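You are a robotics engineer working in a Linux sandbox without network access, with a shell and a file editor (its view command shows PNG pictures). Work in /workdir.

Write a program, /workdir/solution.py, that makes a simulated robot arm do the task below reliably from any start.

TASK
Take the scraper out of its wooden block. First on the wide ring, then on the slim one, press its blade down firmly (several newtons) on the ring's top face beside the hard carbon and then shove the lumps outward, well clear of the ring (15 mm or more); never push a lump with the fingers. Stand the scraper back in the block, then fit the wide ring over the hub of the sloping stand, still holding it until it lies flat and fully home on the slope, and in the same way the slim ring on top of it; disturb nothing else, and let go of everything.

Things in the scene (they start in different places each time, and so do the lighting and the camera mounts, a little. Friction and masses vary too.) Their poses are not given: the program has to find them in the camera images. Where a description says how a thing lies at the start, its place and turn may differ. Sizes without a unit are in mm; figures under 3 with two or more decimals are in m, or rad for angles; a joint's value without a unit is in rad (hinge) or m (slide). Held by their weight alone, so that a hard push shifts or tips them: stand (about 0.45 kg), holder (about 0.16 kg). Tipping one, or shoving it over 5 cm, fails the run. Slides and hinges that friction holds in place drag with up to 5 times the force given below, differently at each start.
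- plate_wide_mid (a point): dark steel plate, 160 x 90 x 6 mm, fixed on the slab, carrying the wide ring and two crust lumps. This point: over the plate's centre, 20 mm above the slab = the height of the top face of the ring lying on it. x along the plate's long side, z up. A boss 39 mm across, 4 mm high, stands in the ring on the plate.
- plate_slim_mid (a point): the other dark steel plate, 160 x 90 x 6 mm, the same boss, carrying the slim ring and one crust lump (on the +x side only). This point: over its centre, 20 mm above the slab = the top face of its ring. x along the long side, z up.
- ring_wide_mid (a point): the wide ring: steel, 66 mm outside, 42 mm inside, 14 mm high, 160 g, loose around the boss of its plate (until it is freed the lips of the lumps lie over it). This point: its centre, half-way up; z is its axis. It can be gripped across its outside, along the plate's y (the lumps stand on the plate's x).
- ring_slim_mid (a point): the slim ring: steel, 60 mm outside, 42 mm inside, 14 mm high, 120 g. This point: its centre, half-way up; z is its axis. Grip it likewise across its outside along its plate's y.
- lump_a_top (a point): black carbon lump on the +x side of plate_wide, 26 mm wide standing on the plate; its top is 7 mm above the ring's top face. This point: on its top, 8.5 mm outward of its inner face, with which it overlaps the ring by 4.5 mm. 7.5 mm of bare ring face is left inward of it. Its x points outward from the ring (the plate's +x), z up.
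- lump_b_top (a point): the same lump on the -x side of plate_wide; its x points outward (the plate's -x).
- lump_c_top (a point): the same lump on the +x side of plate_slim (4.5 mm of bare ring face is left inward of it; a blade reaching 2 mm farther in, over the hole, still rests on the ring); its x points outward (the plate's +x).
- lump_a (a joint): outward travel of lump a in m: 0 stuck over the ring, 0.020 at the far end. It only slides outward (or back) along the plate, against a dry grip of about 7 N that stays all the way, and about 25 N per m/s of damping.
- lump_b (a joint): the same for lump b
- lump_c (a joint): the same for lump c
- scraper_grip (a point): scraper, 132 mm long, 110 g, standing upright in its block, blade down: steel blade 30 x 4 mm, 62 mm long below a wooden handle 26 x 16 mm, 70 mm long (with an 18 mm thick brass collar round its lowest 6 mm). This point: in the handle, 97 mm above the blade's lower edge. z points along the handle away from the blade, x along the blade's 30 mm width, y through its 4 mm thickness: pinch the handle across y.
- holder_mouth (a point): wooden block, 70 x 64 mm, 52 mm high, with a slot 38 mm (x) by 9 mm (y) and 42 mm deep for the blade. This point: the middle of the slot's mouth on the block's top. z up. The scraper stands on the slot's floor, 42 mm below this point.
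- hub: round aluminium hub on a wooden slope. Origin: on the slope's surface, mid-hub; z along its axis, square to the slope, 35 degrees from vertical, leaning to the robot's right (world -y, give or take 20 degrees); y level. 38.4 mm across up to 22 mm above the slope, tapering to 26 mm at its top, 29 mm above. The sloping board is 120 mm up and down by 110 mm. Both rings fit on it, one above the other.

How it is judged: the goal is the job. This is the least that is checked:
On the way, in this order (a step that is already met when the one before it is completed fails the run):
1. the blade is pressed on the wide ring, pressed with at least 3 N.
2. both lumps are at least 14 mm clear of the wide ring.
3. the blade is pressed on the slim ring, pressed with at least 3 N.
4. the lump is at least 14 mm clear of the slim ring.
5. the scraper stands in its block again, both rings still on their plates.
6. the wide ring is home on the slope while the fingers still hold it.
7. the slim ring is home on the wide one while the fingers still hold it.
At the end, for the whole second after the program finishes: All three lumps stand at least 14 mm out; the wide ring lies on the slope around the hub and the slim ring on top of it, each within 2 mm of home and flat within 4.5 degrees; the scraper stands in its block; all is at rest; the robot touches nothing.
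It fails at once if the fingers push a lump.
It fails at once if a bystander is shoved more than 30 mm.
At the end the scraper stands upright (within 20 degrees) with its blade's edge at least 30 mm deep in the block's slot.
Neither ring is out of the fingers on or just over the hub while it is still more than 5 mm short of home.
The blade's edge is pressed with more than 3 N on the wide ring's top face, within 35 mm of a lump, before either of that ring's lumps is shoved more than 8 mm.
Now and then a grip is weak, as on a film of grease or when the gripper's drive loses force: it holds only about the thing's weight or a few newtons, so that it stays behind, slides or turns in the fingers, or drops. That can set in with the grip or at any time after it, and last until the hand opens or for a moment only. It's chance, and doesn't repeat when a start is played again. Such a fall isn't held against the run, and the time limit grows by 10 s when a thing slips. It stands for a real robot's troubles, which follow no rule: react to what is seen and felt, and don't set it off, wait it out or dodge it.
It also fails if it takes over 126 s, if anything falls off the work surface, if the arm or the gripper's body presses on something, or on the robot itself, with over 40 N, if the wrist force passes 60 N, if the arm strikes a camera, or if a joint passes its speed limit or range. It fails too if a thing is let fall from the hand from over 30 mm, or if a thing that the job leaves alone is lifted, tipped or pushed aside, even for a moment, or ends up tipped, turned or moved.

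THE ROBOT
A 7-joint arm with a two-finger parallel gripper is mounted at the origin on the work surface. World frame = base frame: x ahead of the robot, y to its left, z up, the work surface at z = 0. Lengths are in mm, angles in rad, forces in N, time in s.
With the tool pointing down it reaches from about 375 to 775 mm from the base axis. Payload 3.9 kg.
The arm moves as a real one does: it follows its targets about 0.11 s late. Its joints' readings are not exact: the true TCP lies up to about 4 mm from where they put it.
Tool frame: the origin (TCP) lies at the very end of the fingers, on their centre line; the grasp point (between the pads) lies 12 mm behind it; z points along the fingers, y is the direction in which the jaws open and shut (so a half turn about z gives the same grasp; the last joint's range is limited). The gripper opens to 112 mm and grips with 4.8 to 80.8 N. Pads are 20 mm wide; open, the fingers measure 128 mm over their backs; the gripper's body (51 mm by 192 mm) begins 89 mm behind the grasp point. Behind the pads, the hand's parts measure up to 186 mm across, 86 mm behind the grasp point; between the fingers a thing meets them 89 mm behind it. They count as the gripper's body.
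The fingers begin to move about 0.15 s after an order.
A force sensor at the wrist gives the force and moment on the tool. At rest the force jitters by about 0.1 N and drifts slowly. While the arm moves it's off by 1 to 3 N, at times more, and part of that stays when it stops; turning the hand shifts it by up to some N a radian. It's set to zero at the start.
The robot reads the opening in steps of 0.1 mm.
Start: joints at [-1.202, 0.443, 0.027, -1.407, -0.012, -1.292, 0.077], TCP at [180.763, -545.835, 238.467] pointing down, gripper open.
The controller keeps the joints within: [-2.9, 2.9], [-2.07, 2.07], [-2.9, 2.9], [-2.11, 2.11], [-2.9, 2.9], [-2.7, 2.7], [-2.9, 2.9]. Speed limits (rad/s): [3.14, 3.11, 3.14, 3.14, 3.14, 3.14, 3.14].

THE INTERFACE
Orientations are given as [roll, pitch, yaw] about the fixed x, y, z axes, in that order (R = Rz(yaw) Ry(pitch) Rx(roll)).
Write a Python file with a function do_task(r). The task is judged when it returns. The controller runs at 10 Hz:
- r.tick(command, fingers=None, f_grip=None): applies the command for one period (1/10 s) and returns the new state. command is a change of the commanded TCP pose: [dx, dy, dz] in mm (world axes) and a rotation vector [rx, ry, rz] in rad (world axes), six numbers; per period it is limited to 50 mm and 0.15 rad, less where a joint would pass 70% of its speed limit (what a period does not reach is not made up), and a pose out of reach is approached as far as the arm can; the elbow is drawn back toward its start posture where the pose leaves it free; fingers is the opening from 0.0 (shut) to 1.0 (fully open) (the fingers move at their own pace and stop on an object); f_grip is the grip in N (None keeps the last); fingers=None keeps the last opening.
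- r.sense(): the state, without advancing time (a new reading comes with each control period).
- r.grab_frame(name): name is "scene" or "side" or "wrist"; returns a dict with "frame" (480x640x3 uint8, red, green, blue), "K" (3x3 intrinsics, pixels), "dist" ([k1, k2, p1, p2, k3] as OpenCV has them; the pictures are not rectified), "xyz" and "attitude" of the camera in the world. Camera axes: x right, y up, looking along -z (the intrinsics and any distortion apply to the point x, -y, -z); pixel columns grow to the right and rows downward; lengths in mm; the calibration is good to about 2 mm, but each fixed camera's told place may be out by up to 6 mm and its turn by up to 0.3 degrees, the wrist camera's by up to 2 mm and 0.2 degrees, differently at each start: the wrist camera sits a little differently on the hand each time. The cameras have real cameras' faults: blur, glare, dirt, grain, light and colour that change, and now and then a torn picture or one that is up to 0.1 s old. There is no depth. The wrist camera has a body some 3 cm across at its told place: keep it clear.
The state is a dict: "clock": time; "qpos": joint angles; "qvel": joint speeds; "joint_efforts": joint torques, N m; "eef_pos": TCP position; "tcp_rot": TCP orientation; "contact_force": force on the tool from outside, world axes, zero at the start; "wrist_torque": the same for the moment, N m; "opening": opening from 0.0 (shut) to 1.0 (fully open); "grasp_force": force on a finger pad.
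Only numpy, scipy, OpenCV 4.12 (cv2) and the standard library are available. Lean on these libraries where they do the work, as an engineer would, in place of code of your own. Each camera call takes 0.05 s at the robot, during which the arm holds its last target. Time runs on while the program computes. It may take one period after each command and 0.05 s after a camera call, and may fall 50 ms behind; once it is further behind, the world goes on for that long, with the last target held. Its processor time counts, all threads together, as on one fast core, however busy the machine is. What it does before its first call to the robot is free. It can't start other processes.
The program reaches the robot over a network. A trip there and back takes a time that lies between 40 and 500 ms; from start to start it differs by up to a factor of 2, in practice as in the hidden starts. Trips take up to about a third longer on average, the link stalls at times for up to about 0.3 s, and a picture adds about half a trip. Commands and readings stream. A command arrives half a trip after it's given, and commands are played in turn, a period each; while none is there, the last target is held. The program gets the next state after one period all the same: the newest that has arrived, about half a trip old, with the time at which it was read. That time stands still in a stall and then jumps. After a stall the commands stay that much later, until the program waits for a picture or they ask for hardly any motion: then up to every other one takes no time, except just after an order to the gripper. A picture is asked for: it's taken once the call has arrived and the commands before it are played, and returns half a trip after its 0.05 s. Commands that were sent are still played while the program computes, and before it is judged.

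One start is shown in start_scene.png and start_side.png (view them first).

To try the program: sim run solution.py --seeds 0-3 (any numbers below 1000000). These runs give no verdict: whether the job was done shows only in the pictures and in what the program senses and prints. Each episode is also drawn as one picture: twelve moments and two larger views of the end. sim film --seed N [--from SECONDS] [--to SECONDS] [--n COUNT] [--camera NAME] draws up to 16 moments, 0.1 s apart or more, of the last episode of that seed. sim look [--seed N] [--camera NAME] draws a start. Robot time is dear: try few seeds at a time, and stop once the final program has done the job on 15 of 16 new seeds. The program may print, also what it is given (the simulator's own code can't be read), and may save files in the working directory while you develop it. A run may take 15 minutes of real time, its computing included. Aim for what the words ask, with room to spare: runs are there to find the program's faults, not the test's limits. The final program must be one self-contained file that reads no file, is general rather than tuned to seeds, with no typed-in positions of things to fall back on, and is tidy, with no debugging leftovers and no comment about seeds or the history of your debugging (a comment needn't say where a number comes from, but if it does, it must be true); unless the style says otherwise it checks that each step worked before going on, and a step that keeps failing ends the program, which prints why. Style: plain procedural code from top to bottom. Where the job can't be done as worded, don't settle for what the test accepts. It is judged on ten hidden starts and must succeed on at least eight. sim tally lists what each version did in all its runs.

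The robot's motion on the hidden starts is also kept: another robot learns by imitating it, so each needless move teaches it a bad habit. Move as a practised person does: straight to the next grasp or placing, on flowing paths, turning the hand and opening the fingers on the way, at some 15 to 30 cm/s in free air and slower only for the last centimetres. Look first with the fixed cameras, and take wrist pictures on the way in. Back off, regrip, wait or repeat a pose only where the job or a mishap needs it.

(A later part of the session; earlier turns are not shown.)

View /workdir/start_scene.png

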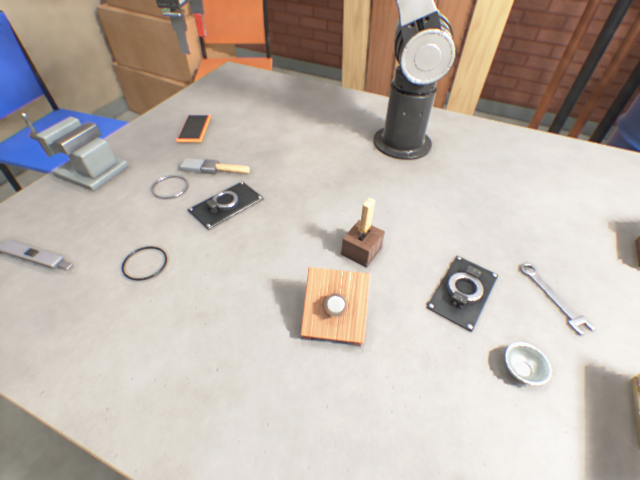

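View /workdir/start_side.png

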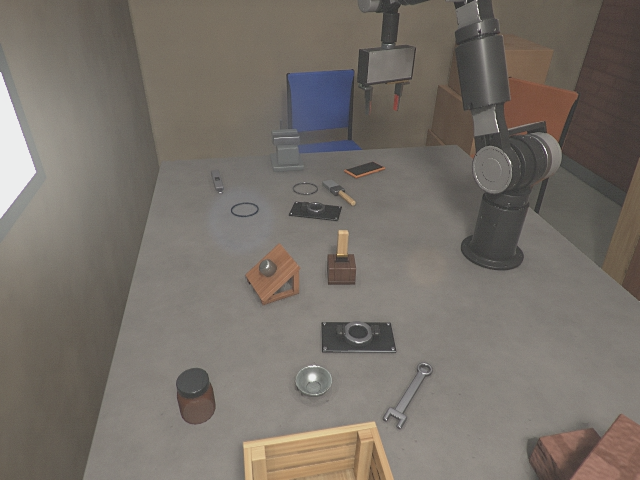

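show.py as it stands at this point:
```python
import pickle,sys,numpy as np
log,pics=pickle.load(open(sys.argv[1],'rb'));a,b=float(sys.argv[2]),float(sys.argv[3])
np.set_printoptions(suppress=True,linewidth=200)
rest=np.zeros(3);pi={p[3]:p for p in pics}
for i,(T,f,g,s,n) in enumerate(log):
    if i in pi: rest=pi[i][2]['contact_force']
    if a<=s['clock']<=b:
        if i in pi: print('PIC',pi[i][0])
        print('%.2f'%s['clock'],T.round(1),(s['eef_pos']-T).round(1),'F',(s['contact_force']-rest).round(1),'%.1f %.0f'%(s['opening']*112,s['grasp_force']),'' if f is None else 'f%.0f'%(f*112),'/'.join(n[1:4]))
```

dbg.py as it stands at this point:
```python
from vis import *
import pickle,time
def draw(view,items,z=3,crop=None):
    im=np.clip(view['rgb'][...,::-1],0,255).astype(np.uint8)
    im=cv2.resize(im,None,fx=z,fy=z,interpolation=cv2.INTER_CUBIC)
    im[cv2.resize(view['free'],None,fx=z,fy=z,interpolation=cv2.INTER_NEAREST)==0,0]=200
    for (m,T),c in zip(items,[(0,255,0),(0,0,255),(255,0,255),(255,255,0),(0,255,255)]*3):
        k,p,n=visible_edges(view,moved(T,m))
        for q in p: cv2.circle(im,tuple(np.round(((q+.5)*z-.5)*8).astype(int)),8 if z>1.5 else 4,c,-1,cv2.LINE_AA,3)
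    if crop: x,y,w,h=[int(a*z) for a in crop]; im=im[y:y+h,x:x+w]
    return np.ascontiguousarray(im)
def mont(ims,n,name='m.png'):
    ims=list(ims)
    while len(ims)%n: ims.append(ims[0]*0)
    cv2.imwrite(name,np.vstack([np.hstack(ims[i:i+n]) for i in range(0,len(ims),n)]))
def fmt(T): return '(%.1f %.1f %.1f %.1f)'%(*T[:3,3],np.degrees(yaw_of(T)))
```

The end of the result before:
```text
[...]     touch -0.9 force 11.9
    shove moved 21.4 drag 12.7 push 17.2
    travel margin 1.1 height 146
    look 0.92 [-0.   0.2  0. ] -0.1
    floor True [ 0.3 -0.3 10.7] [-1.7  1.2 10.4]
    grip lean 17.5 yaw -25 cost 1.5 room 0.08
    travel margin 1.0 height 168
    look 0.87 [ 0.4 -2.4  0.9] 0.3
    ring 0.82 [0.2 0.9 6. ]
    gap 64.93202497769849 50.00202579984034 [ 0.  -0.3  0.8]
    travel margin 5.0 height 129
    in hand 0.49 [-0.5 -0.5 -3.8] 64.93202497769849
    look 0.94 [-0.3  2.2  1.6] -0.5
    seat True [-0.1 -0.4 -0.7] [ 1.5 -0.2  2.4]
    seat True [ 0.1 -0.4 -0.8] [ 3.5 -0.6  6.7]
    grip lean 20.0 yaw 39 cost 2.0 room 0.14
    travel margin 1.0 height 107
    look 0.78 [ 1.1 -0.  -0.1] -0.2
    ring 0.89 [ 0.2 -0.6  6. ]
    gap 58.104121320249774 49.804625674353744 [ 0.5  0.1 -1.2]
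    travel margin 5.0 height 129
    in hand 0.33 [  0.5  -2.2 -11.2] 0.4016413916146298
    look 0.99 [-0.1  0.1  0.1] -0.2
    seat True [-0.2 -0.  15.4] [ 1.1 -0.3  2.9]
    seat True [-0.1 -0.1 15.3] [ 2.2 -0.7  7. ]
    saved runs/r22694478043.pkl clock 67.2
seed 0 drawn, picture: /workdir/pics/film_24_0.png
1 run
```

View /workdir/pics/film_24_0.png

```bash
cd /workdir; python3 show.py $(ls -t runs/*|head -1) 47 68; cat > pics.py <<'E'
from dbg import *
import sys
log,pics=pickle.load(open(sys.argv[1],'rb'))
ims=[]
for n,f,s,i in pics[int(sys.argv[2]):(int(sys.argv[3]) if len(sys.argv)>3 else None)]:
    im=f['frame'][...,::-1].copy(); im=np.clip(im*(130/np.median(im[:370])),0,255).astype(np.uint8)
    cv2.putText(im,'%d %.1f'%(len(ims)+int(sys.argv[2]),s['clock']),(5,25),0,.8,(0,0,255),2);ims.append(im)
mont(ims,3)
E
python3 pics.py $(ls -t runs/*|head -1) 6
```

View /workdir/m.png

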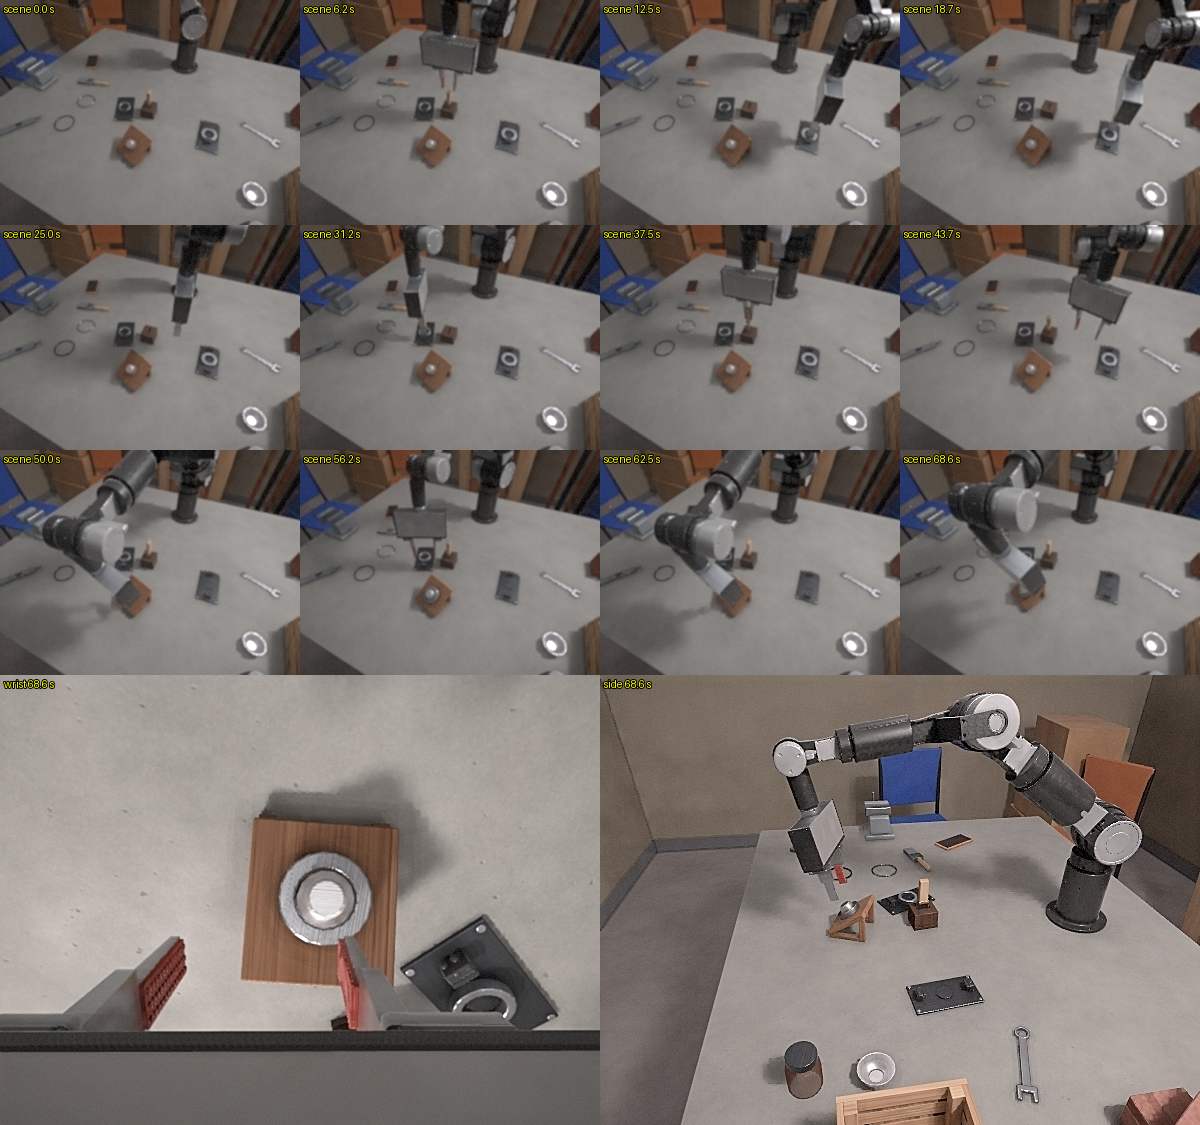

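```text
47.03 [464.9 254.2  45.8] [  0.1  -0.4 -32.9] F [ 0.3 -0.2  0.6] 64.9 50  travel/fit_ring/do_task
47.14 [464.9 254.2  71. ] [  0.1  -0.3 -58.1] F [ 0.4 -1.   4.3] 64.9 50  travel/fit_ring/do_task
47.23 [465.6 253.4  96.2] [ -0.9   0.4 -83. ] F [ 0.7  0.6 -2.4] 64.9 50  travel/fit_ring/do_task
47.33 [469.3 249.1 115.4] [ -6.5   3.1 -96.5] F [ 0.8 -0.  -2.8] 64.9 50  travel/fit_ring/do_task
47.44 [478.3 238.6 125.9] [-18.   11.7 -90.8] F [ 0.5  0.  -2. ] 64.9 50  travel/fit_ring/do_task
47.55 [492.6 221.9 129.2] [-31.6  29.1 -69.2] F [ 0.6  0.1 -2.8] 64.9 50  travel/fit_ring/do_task
47.66 [509.7 202.  129.5] [-47.8  49.6 -42.2] F [-1.2  1.  -2.2] 64.9 50  travel/fit_ring/do_task
47.75 [527.2 181.6 129.5] [-61.4  66.7 -22.1] F [-0.9  1.9 -0.7] 64.9 50  travel/fit_ring/do_task
47.83 [544.8 161.1 129.5] [-73.2  81.2 -10.6] F [-0.4  1.7 -0.7] 64.9 50  travel/fit_ring/do_task
47.95 [562.3 140.6 129.5] [-77.6  86.7  -3.2] F [0.3 1.3 0.1] 64.9 50  travel/fit_ring/do_task
48.05 [579.9 120.2 129.5] [-79.1  88.7  -0.1] F [ 0.1  1.1 -1. ] 64.9 50  travel/fit_ring/do_task
48.14 [597.4  99.7 129.5] [-79.8  90.5   2.7] F [ 0.3  0.2 -0.9] 64.9 50  travel/fit_ring/do_task
48.25 [615.   79.2 129.5] [-78.   88.4   3.5] F [-0.4 -1.1 -0.8] 64.9 50  travel/fit_ring/do_task
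48.35 [632.5  58.8 129.5] [-77.9  88.2   3.6] F [0.4 0.4 0.4] 64.9 50  travel/fit_ring/do_task
48.44 [650.1  38.3 129.5] [-79.2  89.9   3.8] F [-0.3  0.9 -0.1] 64.9 50  travel/fit_ring/do_task
48.56 [667.3  18.3 129.5] [-75.8  86.1   4.1] F [-2.1  0.3  1.3] 64.9 50  travel/fit_ring/do_task
48.65 [682.    1.1 126.5] [-74.2  84.5   7.3] F [-0.6 -3.3  1.9] 64.9 50  travel/fit_ring/do_task
48.73 [691.6 -10.1 114.4] [-70.7  81.2  19.5] F [-0.5 -2.   1.1] 64.9 50  travel/fit_ring/do_task
48.86 [695.8 -14.9 101.6] [-51.2  60.4  32.7] F [-1.4 -1.6  1.5] 64.9 50  travel/fit_ring/do_task
48.95 [696.6 -15.9  97.9] [-35.8  42.8  36.6] F [ 0.2 -1.5  2.1] 64.9 50  travel/fit_ring/do_task
49.04 [696.6 -15.9  97.8] [-21.   25.8  34.6] F [ 0.8 -2.9  4.7] 64.9 50  travel/fit_ring/do_task
49.16 [696.6 -15.9  97.8] [-7.5  9.6 23.1] F [ 0.1 -1.5  3.6] 64.9 50  hold/wrist_view/look
49.23 [696.6 -15.9  97.8] [-3.4  4.  12.4] F [-1.5 -0.4  1.9] 64.9 50  hold/wrist_view/look
PIC wrist
49.88 [696.3 -15.6  97.3] [ 0.5 -0.4  2. ] F [ 0.4 -0.1  0. ] 64.9 50  glide/fit_ring/do_task
49.99 [694.4 -14.1  94.6] [ 2.2 -2.   4. ] F [ 0.4 -0.  -0.1] 64.9 50  glide/fit_ring/do_task
50.08 [692.3 -12.3  91.5] [ 4.4 -3.8  7. ] F [ 0.5 -0.  -0.1] 64.9 50  glide/fit_ring/do_task
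50.18 [690.8 -11.6  89.2] [ 5.9 -4.8  9.2] F [ 0.4 -0.1  0. ] 64.9 50  glide/fit_ring/do_task
50.29 [688.7 -10.9  86.2] [ 7.7 -5.2 12. ] F [ 1.3 -0.1  1.3] 64.9 50  glide/fit_ring/do_task
50.39 [686.3 -10.2  82.5] [ 7.7 -5.1 10. ] F [ 0.8 -0.1 -0.7] 64.9 50  glide/fit_ring/do_task
50.49 [683.8  -9.4  78.8] [ 7.4 -4.8  9.2] F [-0.2  0.1 -0.9] 64.9 50  glide/fit_ring/do_task
50.60 [681.4  -8.6  75.2] [ 8.7 -4.5 12. ] F [0.4 0.3 0.4] 64.9 50  glide/fit_ring/do_task
50.67 [678.9  -7.8  71.5] [10.1 -4.  14.7] F [0.4 0.8 0.1] 64.9 50  glide/fit_ring/do_task
50.73 [676.6  -7.1  68.1] [11.3 -3.7 16.7] F [0.6 0.3 0.6] 64.9 50  glide/fit_ring/do_task
50.89 [675.2  -6.7  65.9] [ 9.1 -1.5 13.8] F [-0.3  0.3 -0.2] 64.9 50  glide/fit_ring/do_task
50.98 [674.9  -6.5  65.4] [ 7.3 -0.5 11.3] F [ 0.   0.6 -0.9] 64.9 50  glide/fit_ring/do_task
51.09 [674.9  -6.5  65.4] [ 6.5 -1.1 10.3] F [ 0.4 -0.2  0.2] 64.9 50  glide/fit_ring/do_task
51.19 [674.9  -6.5  65.4] [ 5.2 -1.3  7.7] F [ 0.7 -0.2  0. ] 64.9 50  feel/fit_ring/do_task
51.28 [674.9  -6.5  65.4] [ 2.7 -1.1  4.5] F [0.4 0.2 0.1] 64.9 50  feel/fit_ring/do_task
51.38 [674.9  -6.5  65.4] [ 1.  -0.8  2.1] F [ 0.7  0.  -0.2] 64.9 50  feel/fit_ring/do_task
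51.48 [674.7  -6.5  65.1] [ 0.3 -0.7  1.3] F [ 0.5  0.4 -0.2] 64.9 50  feel/fit_ring/do_task
51.59 [674.4  -6.4  64.8] [ 0.3 -1.2  1.4] F [ 0.8  0.3 -0. ] 64.9 50  feel/fit_ring/do_task
51.69 [674.2  -6.3  64.4] [ 0.4 -1.8  1.7] F [ 0.7  0.7 -0. ] 64.9 50  feel/fit_ring/do_task
51.78 [674.   -6.3  64.1] [ 0.7 -1.4  2. ] F [ 0.4  0.3 -0.1] 64.9 50  feel/fit_ring/do_task
51.89 [673.8  -6.2  63.8] [ 1.  -1.1  2.3] F [0.4 0.2 0. ] 64.9 50  feel/fit_ring/do_task
52.00 [673.6  -6.1  63.4] [ 1.  -0.8  2.4] F [ 0.5 -0.   0.1] 64.9 50  feel/fit_ring/do_task
52.09 [673.3  -6.1  63.1] [ 1.1 -0.8  2.3] F [ 0.2  0.1 -0.3] 64.9 50  feel/fit_ring/do_task
52.19 [673.1  -6.   62.8] [ 1.2 -0.7  2.4] F [ 0.3 -0.1 -0.2] 64.9 50  feel/fit_ring/do_task
52.29 [672.9  -5.9  62.5] [ 1.2 -0.7  2.4] F [ 0.3 -0.1 -0.2] 64.9 50  feel/fit_ring/do_task
52.38 [672.7  -5.8  62.1] [ 1.2 -0.7  2.4] F [ 0.4 -0.2 -0.3] 64.9 50  feel/fit_ring/do_task
52.50 [672.5  -5.8  61.8] [ 1.2 -0.7  2.4] F [ 0.4 -0.2 -0.3] 64.9 50  feel/fit_ring/do_task
52.58 [672.3  -5.7  61.5] [ 1.2 -0.7  2.4] F [ 0.4 -0.1 -0.2] 64.9 50  feel/fit_ring/do_task
52.68 [672.   -5.6  61.2] [ 1.2 -0.7  2.4] F [ 0.5 -0.1 -0.4] 64.9 50  feel/fit_ring/do_task
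52.79 [671.8  -5.6  60.8] [ 1.2 -0.8  2.3] F [ 0.6  0.1 -0.3] 64.9 50  feel/fit_ring/do_task
52.88 [671.6  -5.5  60.5] [ 1.2 -0.8  2.4] F [ 0.5  0.1 -0.1] 64.9 50  feel/fit_ring/do_task
52.99 [671.4  -5.4  60.2] [ 1.2 -0.7  2.4] F [ 0.5  0.  -0.1] 64.9 50  feel/fit_ring/do_task
53.10 [671.2  -5.4  59.8] [ 1.2 -0.8  2.3] F [0.3 0.1 0. ] 64.9 50  feel/fit_ring/do_task
53.20 [670.9  -5.3  59.5] [ 1.2 -0.7  2.3] F [ 0.5 -0.1  0.1] 64.9 50  feel/fit_ring/do_task
53.26 [670.7  -5.2  59.2] [ 1.3 -0.8  2.5] F [ 0.7 -0.2  0.2] 64.9 50  feel/fit_ring/do_task
53.38 [670.5  -5.2  58.9] [ 1.6 -0.9  2.7] F [ 1.5 -0.2  2.4] 64.9 50  feel/fit_ring/do_task
53.50 [670.5  -5.2  58.9] [ 1.6 -0.9  2.7] F [ 2.4 -0.5  4.5] 64.9 50  hold/fit_ring/do_task
53.59 [670.5  -5.2  58.9] [ 1.7 -0.9  2.6] F [ 3.5 -0.6  6.7] 64.9 50  hold/fit_ring/do_task
53.69 [670.5  -5.2  58.9] [ 1.7 -0.9  2.5] F [ 4.2 -0.7  8.2] 64.9 50 f84 set_fingers/fit_ring/do_task
53.77 [670.5  -5.2  58.9] [ 1.7 -1.   2.5] F [ 4.3 -0.9  9. ] 64.9 50  hold/set_fingers/fit_ring
53.88 [670.5  -5.2  58.9] [ 1.8 -1.   2.5] F [ 5.  -1.  10.2] 64.9 50  hold/set_fingers/fit_ring
53.98 [670.5  -5.2  58.9] [ 1.8 -1.   2.5] F [ 4.8 -1.  10.2] 64.9 50  hold/set_fingers/fit_ring
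54.08 [670.5  -5.2  58.9] [ 1.8 -1.   2.5] F [ 5.  -1.  10.2] 64.9 50  hold/set_fingers/fit_ring
54.18 [670.5  -5.2  58.9] [ 1.8 -1.   2.5] F [ 4.7 -0.9  9.1] 65.2 28  hold/set_fingers/fit_ring
54.28 [670.5  -5.2  58.9] [ 0.5 -0.5  1.7] F [0.3 0.  1.2] 73.6 0  hold/set_fingers/fit_ring
54.39 [670.5  -5.2  58.9] [ 0.3 -0.2  1.5] F [0.3 0.2 1.4] 82.6 0  hold/set_fingers/fit_ring
54.50 [670.5  -5.2  59.3] [ 0.3 -0.1  1. ] F [0.4 0.3 1.3] 83.8 0 f78 travel/fit_ring/do_task
54.59 [670.5  -5.2  64.2] [ 0.4 -0.2 -3.9] F [0.2 0.1 1.4] 83.9 0 f78 travel/fit_ring/do_task
54.69 [670.5  -5.2  77.7] [  0.4  -0.4 -17.4] F [0.3 0.2 1.3] 83.9 0 f78 travel/fit_ring/do_task
54.79 [670.5  -5.2  94.9] [  0.5  -0.3 -34.6] F [0.4 0.1 1.3] 83.9 0 f78 travel/fit_ring/do_task
54.90 [669.4  -6.  105.6] [  1.7   0.5 -45.3] F [0.3 0.2 1.3] 83.1 0 f78 travel/fit_ring/do_task
55.00 [664.5  -9.8 107.4] [  4.5   4.5 -46.3] F [-0.3  0.  -0.2] 78.7 0 f78 travel/fit_ring/do_task
55.10 [653.6 -18.3 105.2] [ 13.9  13.  -34.7] F [-0.  -0.4 -0.3] 78.1 0 f78 travel/fit_ring/do_task
55.19 [637.5 -30.7 101.8] [ 31.5  25.3 -15. ] F [0.6 0.5 1.6] 78.1 0 f78 travel/fit_ring/do_task
55.30 [619.1 -44.9  97.8] [51.1 38.7  4.8] F [ 2.4 -1.   1. ] 78.1 0 f78 travel/fit_ring/do_task
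55.39 [600.4 -59.3  93.8] [67.1 52.8 14.7] F [1.3 0.6 3. ] 78.1 0 f78 travel/fit_ring/do_task
55.50 [581.7 -73.8  89.8] [76.4 61.4 16.5] F [0.9 0.2 2.2] 78.1 0 f78 travel/fit_ring/do_task
55.58 [563.  -88.2  85.8] [83.5 66.7 17.7] F [-0.1 -0.7 -0.1] 78.1 0 f78 travel/fit_ring/do_task
55.67 [ 544.3 -102.7   81.8] [86.7 69.  19.3] F [-0.3 -1.7  0.9] 78.1 0 f78 travel/fit_ring/do_task
55.79 [ 525.7 -117.1   77.8] [84.1 66.8 20. ] F [-2.2 -1.2 -1.1] 78.1 0 f78 travel/fit_ring/do_task
55.89 [ 507.5 -131.2   73.9] [83.9 65.1 20.5] F [-1.  -1.2 -1.4] 78.1 0 f78 travel/fit_ring/do_task
55.98 [ 492.3 -142.9   70.6] [81.7 61.8 20.4] F [-3.1 -2.5 -0.8] 78.1 0 f78 travel/fit_ring/do_task
56.09 [ 482.6 -150.4   68.5] [70.  51.4 18.1] F [-1.4 -5.3 -1.2] 78.1 0 f78 travel/fit_ring/do_task
56.16 [ 478.7 -153.4   67.7] [61.3 45.3 16.2] F [-2.7 -5.  -2.3] 78.1 0 f78 travel/fit_ring/do_task
56.29 [ 478.  -154.    67.5] [37.7 27.8 11.1] F [-2.9 -5.9 -4.4] 78.1 0 f78 travel/fit_ring/do_task
56.40 [ 478.  -154.    67.5] [20.7 14.3  7.4] F [-2.2 -7.  -2.8] 78.1 0 f78 travel/fit_ring/do_task
56.50 [ 478.  -154.    67.5] [9.2 4.2 4.8] F [-2.5 -7.8 -2.9] 78.1 0  hold/wrist_view/look
56.56 [ 478.  -154.    67.5] [5.6 0.2 4.2] F [-1.6 -7.7 -3.5] 78.1 0  hold/wrist_view/look
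PIC wrist
57.22 [ 478.  -154.    67.3] [0.2 1.1 0.9] F [ 0.2 -0.1 -0. ] 78.1 0  glide/fit_ring/do_task
57.31 [ 478.  -154.    65.3] [0.  1.3 2.6] F [-0.1 -0.2 -0.1] 78.1 0  glide/fit_ring/do_task
57.42 [ 478.2 -154.    59.3] [0.6 1.  8.8] F [0.3 0.1 0.2] 78.1 0  glide/fit_ring/do_task
57.52 [ 478.5 -154.    49.4] [ 0.5  0.7 18.9] F [ 0.6 -0.   0.2] 78.1 0  glide/fit_ring/do_task
57.58 [ 478.8 -154.    37.6] [ 0.4  0.4 30.6] F [ 0.4 -0.   0.4] 78.1 0  glide/fit_ring/do_task
57.70 [ 479.  -154.    26.2] [-0.5  0.8 40.3] F [-0.2 -0.1  0.5] 78.1 0  glide/fit_ring/do_task
57.82 [ 479.3 -154.    17.6] [ 0.1  1.  43.1] F [ 0.2 -0.2  1.1] 78.1 0  glide/fit_ring/do_task
57.92 [ 479.4 -154.    13.4] [ 2.7 -0.4 38.8] F [ 0.6 -0.3  0.7] 78.1 0  glide/fit_ring/do_task
58.01 [ 479.4 -154.    12.4] [ 2.5 -0.2 29.2] F [0.8 0.7 0.4] 78.1 0  glide/fit_ring/do_task
58.12 [ 479.4 -154.    12.4] [ 1.6  0.3 16.5] F [0.5 0.5 0. ] 78.1 0  glide/fit_ring/do_task
58.19 [ 479.4 -154.    12.4] [ 1.3  0.5 10. ] F [-0.1 -0.   0.4] 78.1 0 f0 set_fingers/fit_ring/do_task
58.32 [ 479.4 -154.    12.4] [1.  0.8 2.4] F [ 0.2 -0.   0. ] 78.1 0  hold/set_fingers/fit_ring
58.42 [ 479.4 -154.    12.4] [0.8 0.8 0.6] F [0.3 0.1 0. ] 78.1 0  hold/set_fingers/fit_ring
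58.52 [ 479.4 -154.    12.4] [0.5 0.8 0.4] F [0.2 0.  0.2] 78.1 0  hold/set_fingers/fit_ring
58.62 [ 479.4 -154.    12.4] [0.2 0.8 0.4] F [0.2 0.1 0.1] 77.1 0  hold/set_fingers/fit_ring
58.72 [ 479.4 -154.    12.4] [-0.2  0.9  0.3] F [ 0.2  0.2 -0. ] 67.5 0  hold/set_fingers/fit_ring
58.83 [ 479.4 -154.    12.4] [0.  0.6 0.3] F [ 0.1  0.3 -1. ] 58.1 50  hold/set_fingers/fit_ring
58.91 [ 479.4 -154.    12.4] [0.7 0.2 0.4] F [ 0.5  0.1 -1.2] 58.1 50  hold/set_fingers/fit_ring
59.00 [ 479.4 -154.    12.7] [0.8 0.4 0.1] F [ 0.1  0.1 -1. ] 58.0 23  travel/fit_ring/do_task
59.12 [ 479.4 -154.    16. ] [ 0.9  0.5 -3.1] F [ 0.2  0.1 -1.1] 58.0 20  travel/fit_ring/do_task
59.22 [ 479.4 -154.    26.5] [  1.    0.5 -13.4] F [ 0.2  0.1 -1.1] 58.0 20  travel/fit_ring/do_task
59.32 [ 479.4 -154.    45.7] [  1.1   0.5 -32.6] F [ 0.3  0.1 -1.2] 58.0 20  travel/fit_ring/do_task
59.41 [ 479.4 -154.    70.9] [  1.1   0.5 -57.6] F [ 0.4  0.1 -1. ] 58.0 20  travel/fit_ring/do_task
59.52 [ 480.2 -153.5   96.1] [ -0.8   0.8 -82.4] F [ 0.4 -0.4 -2.1] 58.0 20  travel/fit_ring/do_task
59.62 [ 484.7 -150.6  115.3] [ -5.5  -1.9 -94.1] F [ 3.3 -5.3  0.9] 54.9 10  travel/fit_ring/do_task
59.73 [ 495.9 -143.4  125.8] [-16.5  -7.8 -87.2] F [ 0.8  0.4 -0.8] 29.9 0  travel/fit_ring/do_task
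59.81 [ 513.4 -132.2  129.1] [-33.8 -19.1 -71.2] F [-1.7 -0.  -1. ] 9.4 0  travel/fit_ring/do_task
59.92 [ 534.4 -118.7  129.4] [-53.3 -32.8 -43.8] F [-0.4 -0.8  0.2] 0.9 0  travel/fit_ring/do_task
60.02 [ 555.9 -104.8  129.4] [-71.2 -45.7 -22. ] F [-0.5  0.1  0.4] 0.4 0  travel/fit_ring/do_task
60.12 [577.5 -91.  129.4] [-84.1 -55.   -8. ] F [-0.8 -1.4  0.5] 0.4 0  travel/fit_ring/do_task
60.19 [599.  -77.1 129.4] [-94.8 -62.5  -1. ] F [-0.8  1.   0.8] 0.4 0  travel/fit_ring/do_task
60.32 [620.6 -63.3 129.4] [-92.5 -60.4   4.7] F [-0.1  1.9  1.5] 0.4 0  travel/fit_ring/do_task
60.42 [642.1 -49.4 129.4] [-93.1 -59.4   5. ] F [-1.3  2.4  2. ] 0.4 0  travel/fit_ring/do_task
60.52 [663.1 -36.  129.4] [-90.6 -56.8   4.8] F [-0.6  3.4  2.2] 0.4 0  travel/fit_ring/do_task
60.62 [680.6 -24.7 126.8] [-86.4 -53.6   7.4] F [-0.1  4.2  1.1] 0.4 0  travel/fit_ring/do_task
60.73 [691.8 -17.5 115.3] [-76.  -47.4  19.1] F [1.1 5.4 1.8] 0.4 0  travel/fit_ring/do_task
60.81 [696.3 -14.6 103.1] [-62.9 -41.5  31.9] F [0.8 4.5 3.9] 0.4 0  travel/fit_ring/do_task
60.91 [697.1 -14.1  99.8] [-42.2 -28.7  35.3] F [2.5 6.4 4.4] 0.4 0  travel/fit_ring/do_task
61.02 [697.1 -14.1  99.8] [-21.3 -13.5  32.6] F [2.6 5.5 5. ] 0.4 0  travel/fit_ring/do_task
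61.12 [697.1 -14.1  99.8] [-7.2 -1.4 21.8] F [3.5 6.4 4.1] 0.4 0  hold/wrist_view/look
61.22 [697.1 -14.1  99.8] [-2.1  3.2  9.5] F [2.3 6.8 3.4] 0.4 0  hold/wrist_view/look
PIC wrist
61.84 [696.7 -13.3  99.2] [ 1.1 -1.   2.1] F [-0.  -0.1  0.1] 0.4 0  glide/fit_ring/do_task
61.93 [695.7 -11.4  97.8] [ 2.2 -3.   3.5] F [0.  0.1 0. ] 0.4 0  glide/fit_ring/do_task
62.03 [694.4 -10.9  95.9] [ 3.4 -3.4  5.4] F [0.  0.1 0.1] 0.4 0  glide/fit_ring/do_task
62.13 [692.1 -10.2  92.4] [ 5.6 -4.1  8.8] F [ 0.4 -0.3  0.6] 0.4 0  glide/fit_ring/do_task
62.23 [689.6  -9.4  88.7] [ 6.3 -4.  10.9] F [-0.  -0.3  0.7] 0.4 0  glide/fit_ring/do_task
62.34 [687.4  -8.7  85.4] [ 6.9 -2.9 10.4] F [-0.3 -0.   0.1] 0.4 0  glide/fit_ring/do_task
62.44 [686.5  -8.4  84. ] [ 7.1 -2.5 10. ] F [0.6 0.2 0.5] 0.4 0  glide/fit_ring/do_task
62.53 [686.4  -8.4  83.9] [ 5.7 -2.2  8.3] F [ 0.3 -0.1  0.7] 0.4 0  glide/fit_ring/do_task
62.63 [686.4  -8.4  83.9] [ 3.7 -1.6  5.8] F [-0.1 -0.1  0.4] 0.4 0  feel/fit_ring/do_task
62.71 [686.4  -8.4  83.9] [ 2.1 -1.1  3.7] F [ 0.4 -0.1 -0.1] 0.4 0  feel/fit_ring/do_task
62.85 [686.2  -8.3  83.6] [ 0.4 -0.3  1.5] F [ 0.  -0.3 -0.1] 0.4 0  feel/fit_ring/do_task
62.94 [686.   -8.2  83.3] [ 0.5 -0.3  1.5] F [0.1 0.1 0.2] 0.4 0  feel/fit_ring/do_task
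63.04 [685.8  -8.2  83. ] [ 0.8 -0.4  1.8] F [-0.1 -0.1  0.3] 0.4 0  feel/fit_ring/do_task
63.14 [685.6  -8.1  82.6] [ 1.  -0.4  2. ] F [ 0.1 -0.1  0.3] 0.4 0  feel/fit_ring/do_task
63.24 [685.3  -8.   82.3] [ 1.1 -0.4  2.1] F [ 0.  -0.   0.2] 0.4 0  feel/fit_ring/do_task
63.34 [685.1  -8.   82. ] [ 1.  -0.4  2.1] F [ 0.1 -0.   0.1] 0.4 0  feel/fit_ring/do_task
63.43 [684.9  -7.9  81.6] [ 1.1 -0.4  2.2] F [0.  0.1 0.3] 0.4 0  feel/fit_ring/do_task
63.52 [684.7  -7.8  81.3] [ 1.1 -0.4  2.2] F [-0.  -0.   0.3] 0.4 0  feel/fit_ring/do_task
63.65 [684.5  -7.8  81. ] [ 1.1 -0.4  2.1] F [ 0.2 -0.2  0.1] 0.4 0  feel/fit_ring/do_task
63.74 [684.3  -7.7  80.7] [ 1.1 -0.5  2.2] F [ 0.2 -0.1 -0.1] 0.4 0  feel/fit_ring/do_task
63.84 [684.   -7.6  80.3] [ 1.1 -0.4  2.2] F [ 0.1 -0.1 -0. ] 0.4 0  feel/fit_ring/do_task
63.94 [683.8  -7.5  80. ] [ 1.1 -0.4  2.1] F [ 0.3 -0.2  0.9] 0.4 0  feel/fit_ring/do_task
64.03 [683.6  -7.5  79.7] [ 1.3 -0.5  2.4] F [ 0.8 -0.2  1.9] 0.4 1  feel/fit_ring/do_task
64.11 [683.4  -7.4  79.3] [ 1.5 -0.5  2.6] F [ 1.1 -0.3  2.9] 0.4 1  feel/fit_ring/do_task
64.23 [683.4  -7.4  79.3] [ 1.4 -0.6  2.5] F [ 1.8 -0.4  5.2] 0.4 3  hold/fit_ring/do_task
64.33 [683.4  -7.4  79.3] [ 1.4 -0.6  2.5] F [ 2.2 -0.7  7. ] 0.4 3  hold/fit_ring/do_task
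64.44 [683.4  -7.4  79.3] [ 1.4 -0.5  2.4] F [ 2.7 -0.7  8.3] 0.4 4 f78 set_fingers/fit_ring/do_task
64.54 [683.4  -7.4  79.3] [ 1.3 -0.5  2.4] F [ 2.9 -0.7  9.3] 0.4 4  hold/set_fingers/fit_ring
64.62 [683.4  -7.4  79.3] [ 1.4 -0.6  2.4] F [ 3.  -0.7  8.9] 0.4 4  hold/set_fingers/fit_ring
64.75 [683.4  -7.4  79.3] [ 1.3 -0.6  2.4] F [ 3.  -0.7  9.1] 0.4 4  hold/set_fingers/fit_ring
64.83 [683.4  -7.4  79.3] [ 1.4 -0.6  2.4] F [ 3.1 -0.5  9.1] 0.7 4  hold/set_fingers/fit_ring
64.95 [683.4  -7.4  79.3] [1.4 0.9 2.1] F [1.6 3.9 9.2] 11.0 4  hold/set_fingers/fit_ring
65.02 [683.4  -7.4  79.3] [1.4 1.7 2. ] F [ 1.6  4.3 10.9] 19.0 4  hold/set_fingers/fit_ring
65.14 [683.4  -7.4  79.3] [1.5 2.5 2.1] F [1.7 3.9 8.8] 34.5 3  hold/set_fingers/fit_ring
65.25 [683.4  -7.4  79.3] [1.3 2.5 2.1] F [1.4 3.9 9.7] 48.1 4  hold/set_fingers/fit_ring
65.34 [683.4  -7.4  79.3] [1.3 2.3 2.2] F [ 1.3  4.  10. ] 59.4 4  hold/set_fingers/fit_ring
65.41 [683.4  -7.4  79.3] [1.3 2.2 2.2] F [1.4 4.1 9.9] 67.9 4  hold/set_fingers/fit_ring
65.54 [683.4  -7.4  79.3] [1.3 2.  2.2] F [ 1.5  3.9 10.2] 77.2 4  hold/set_fingers/fit_ring
65.57 [683.4  -7.4  79.7] [1.3 2.  1.8] F [ 1.5  3.9 10.2] 77.5 4  glide/do_task/do_task
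65.57 [683.4  -7.4  83.9] [ 1.3  2.  -2.3] F [ 1.5  3.9 10.2] 77.5 4  glide/do_task/do_task
65.84 [683.4  -7.4  96.4] [  1.3   2.1 -14.8] F [1.7 3.9 9.9] 77.9 4  glide/do_task/do_task
65.94 [683.4  -7.4 115.1] [  1.3   2.1 -33.6] F [1.7 3.9 9.8] 77.9 4  glide/do_task/do_task
66.04 [683.4  -7.4 130.9] [  1.3   2.1 -49.4] F [1.9 3.9 9.9] 77.9 4  glide/do_task/do_task
66.14 [683.4  -7.4 138. ] [  1.3   2.1 -56.4] F [1.4 3.8 8.5] 77.9 3  glide/do_task/do_task
66.24 [683.4  -7.4 139.3] [  1.5   1.4 -57.2] F [ 0.7 -0.1  0. ] 77.9 0  glide/do_task/do_task
66.34 [683.4  -7.4 139.3] [ -1.8   0.2 -52.2] F [-0.1  0.8 -1.3] 78.1 0  glide/do_task/do_task
66.42 [683.4  -7.4 139.3] [ -1.9  -0.  -41.3] F [ 0.   0.1 -1.5] 78.1 0  hold/wrist_view/do_task
66.53 [683.4  -7.4 139.3] [ -0.6  -0.2 -19.8] F [-0.8 -0.1  0.6] 78.1 0  hold/wrist_view/do_task
```

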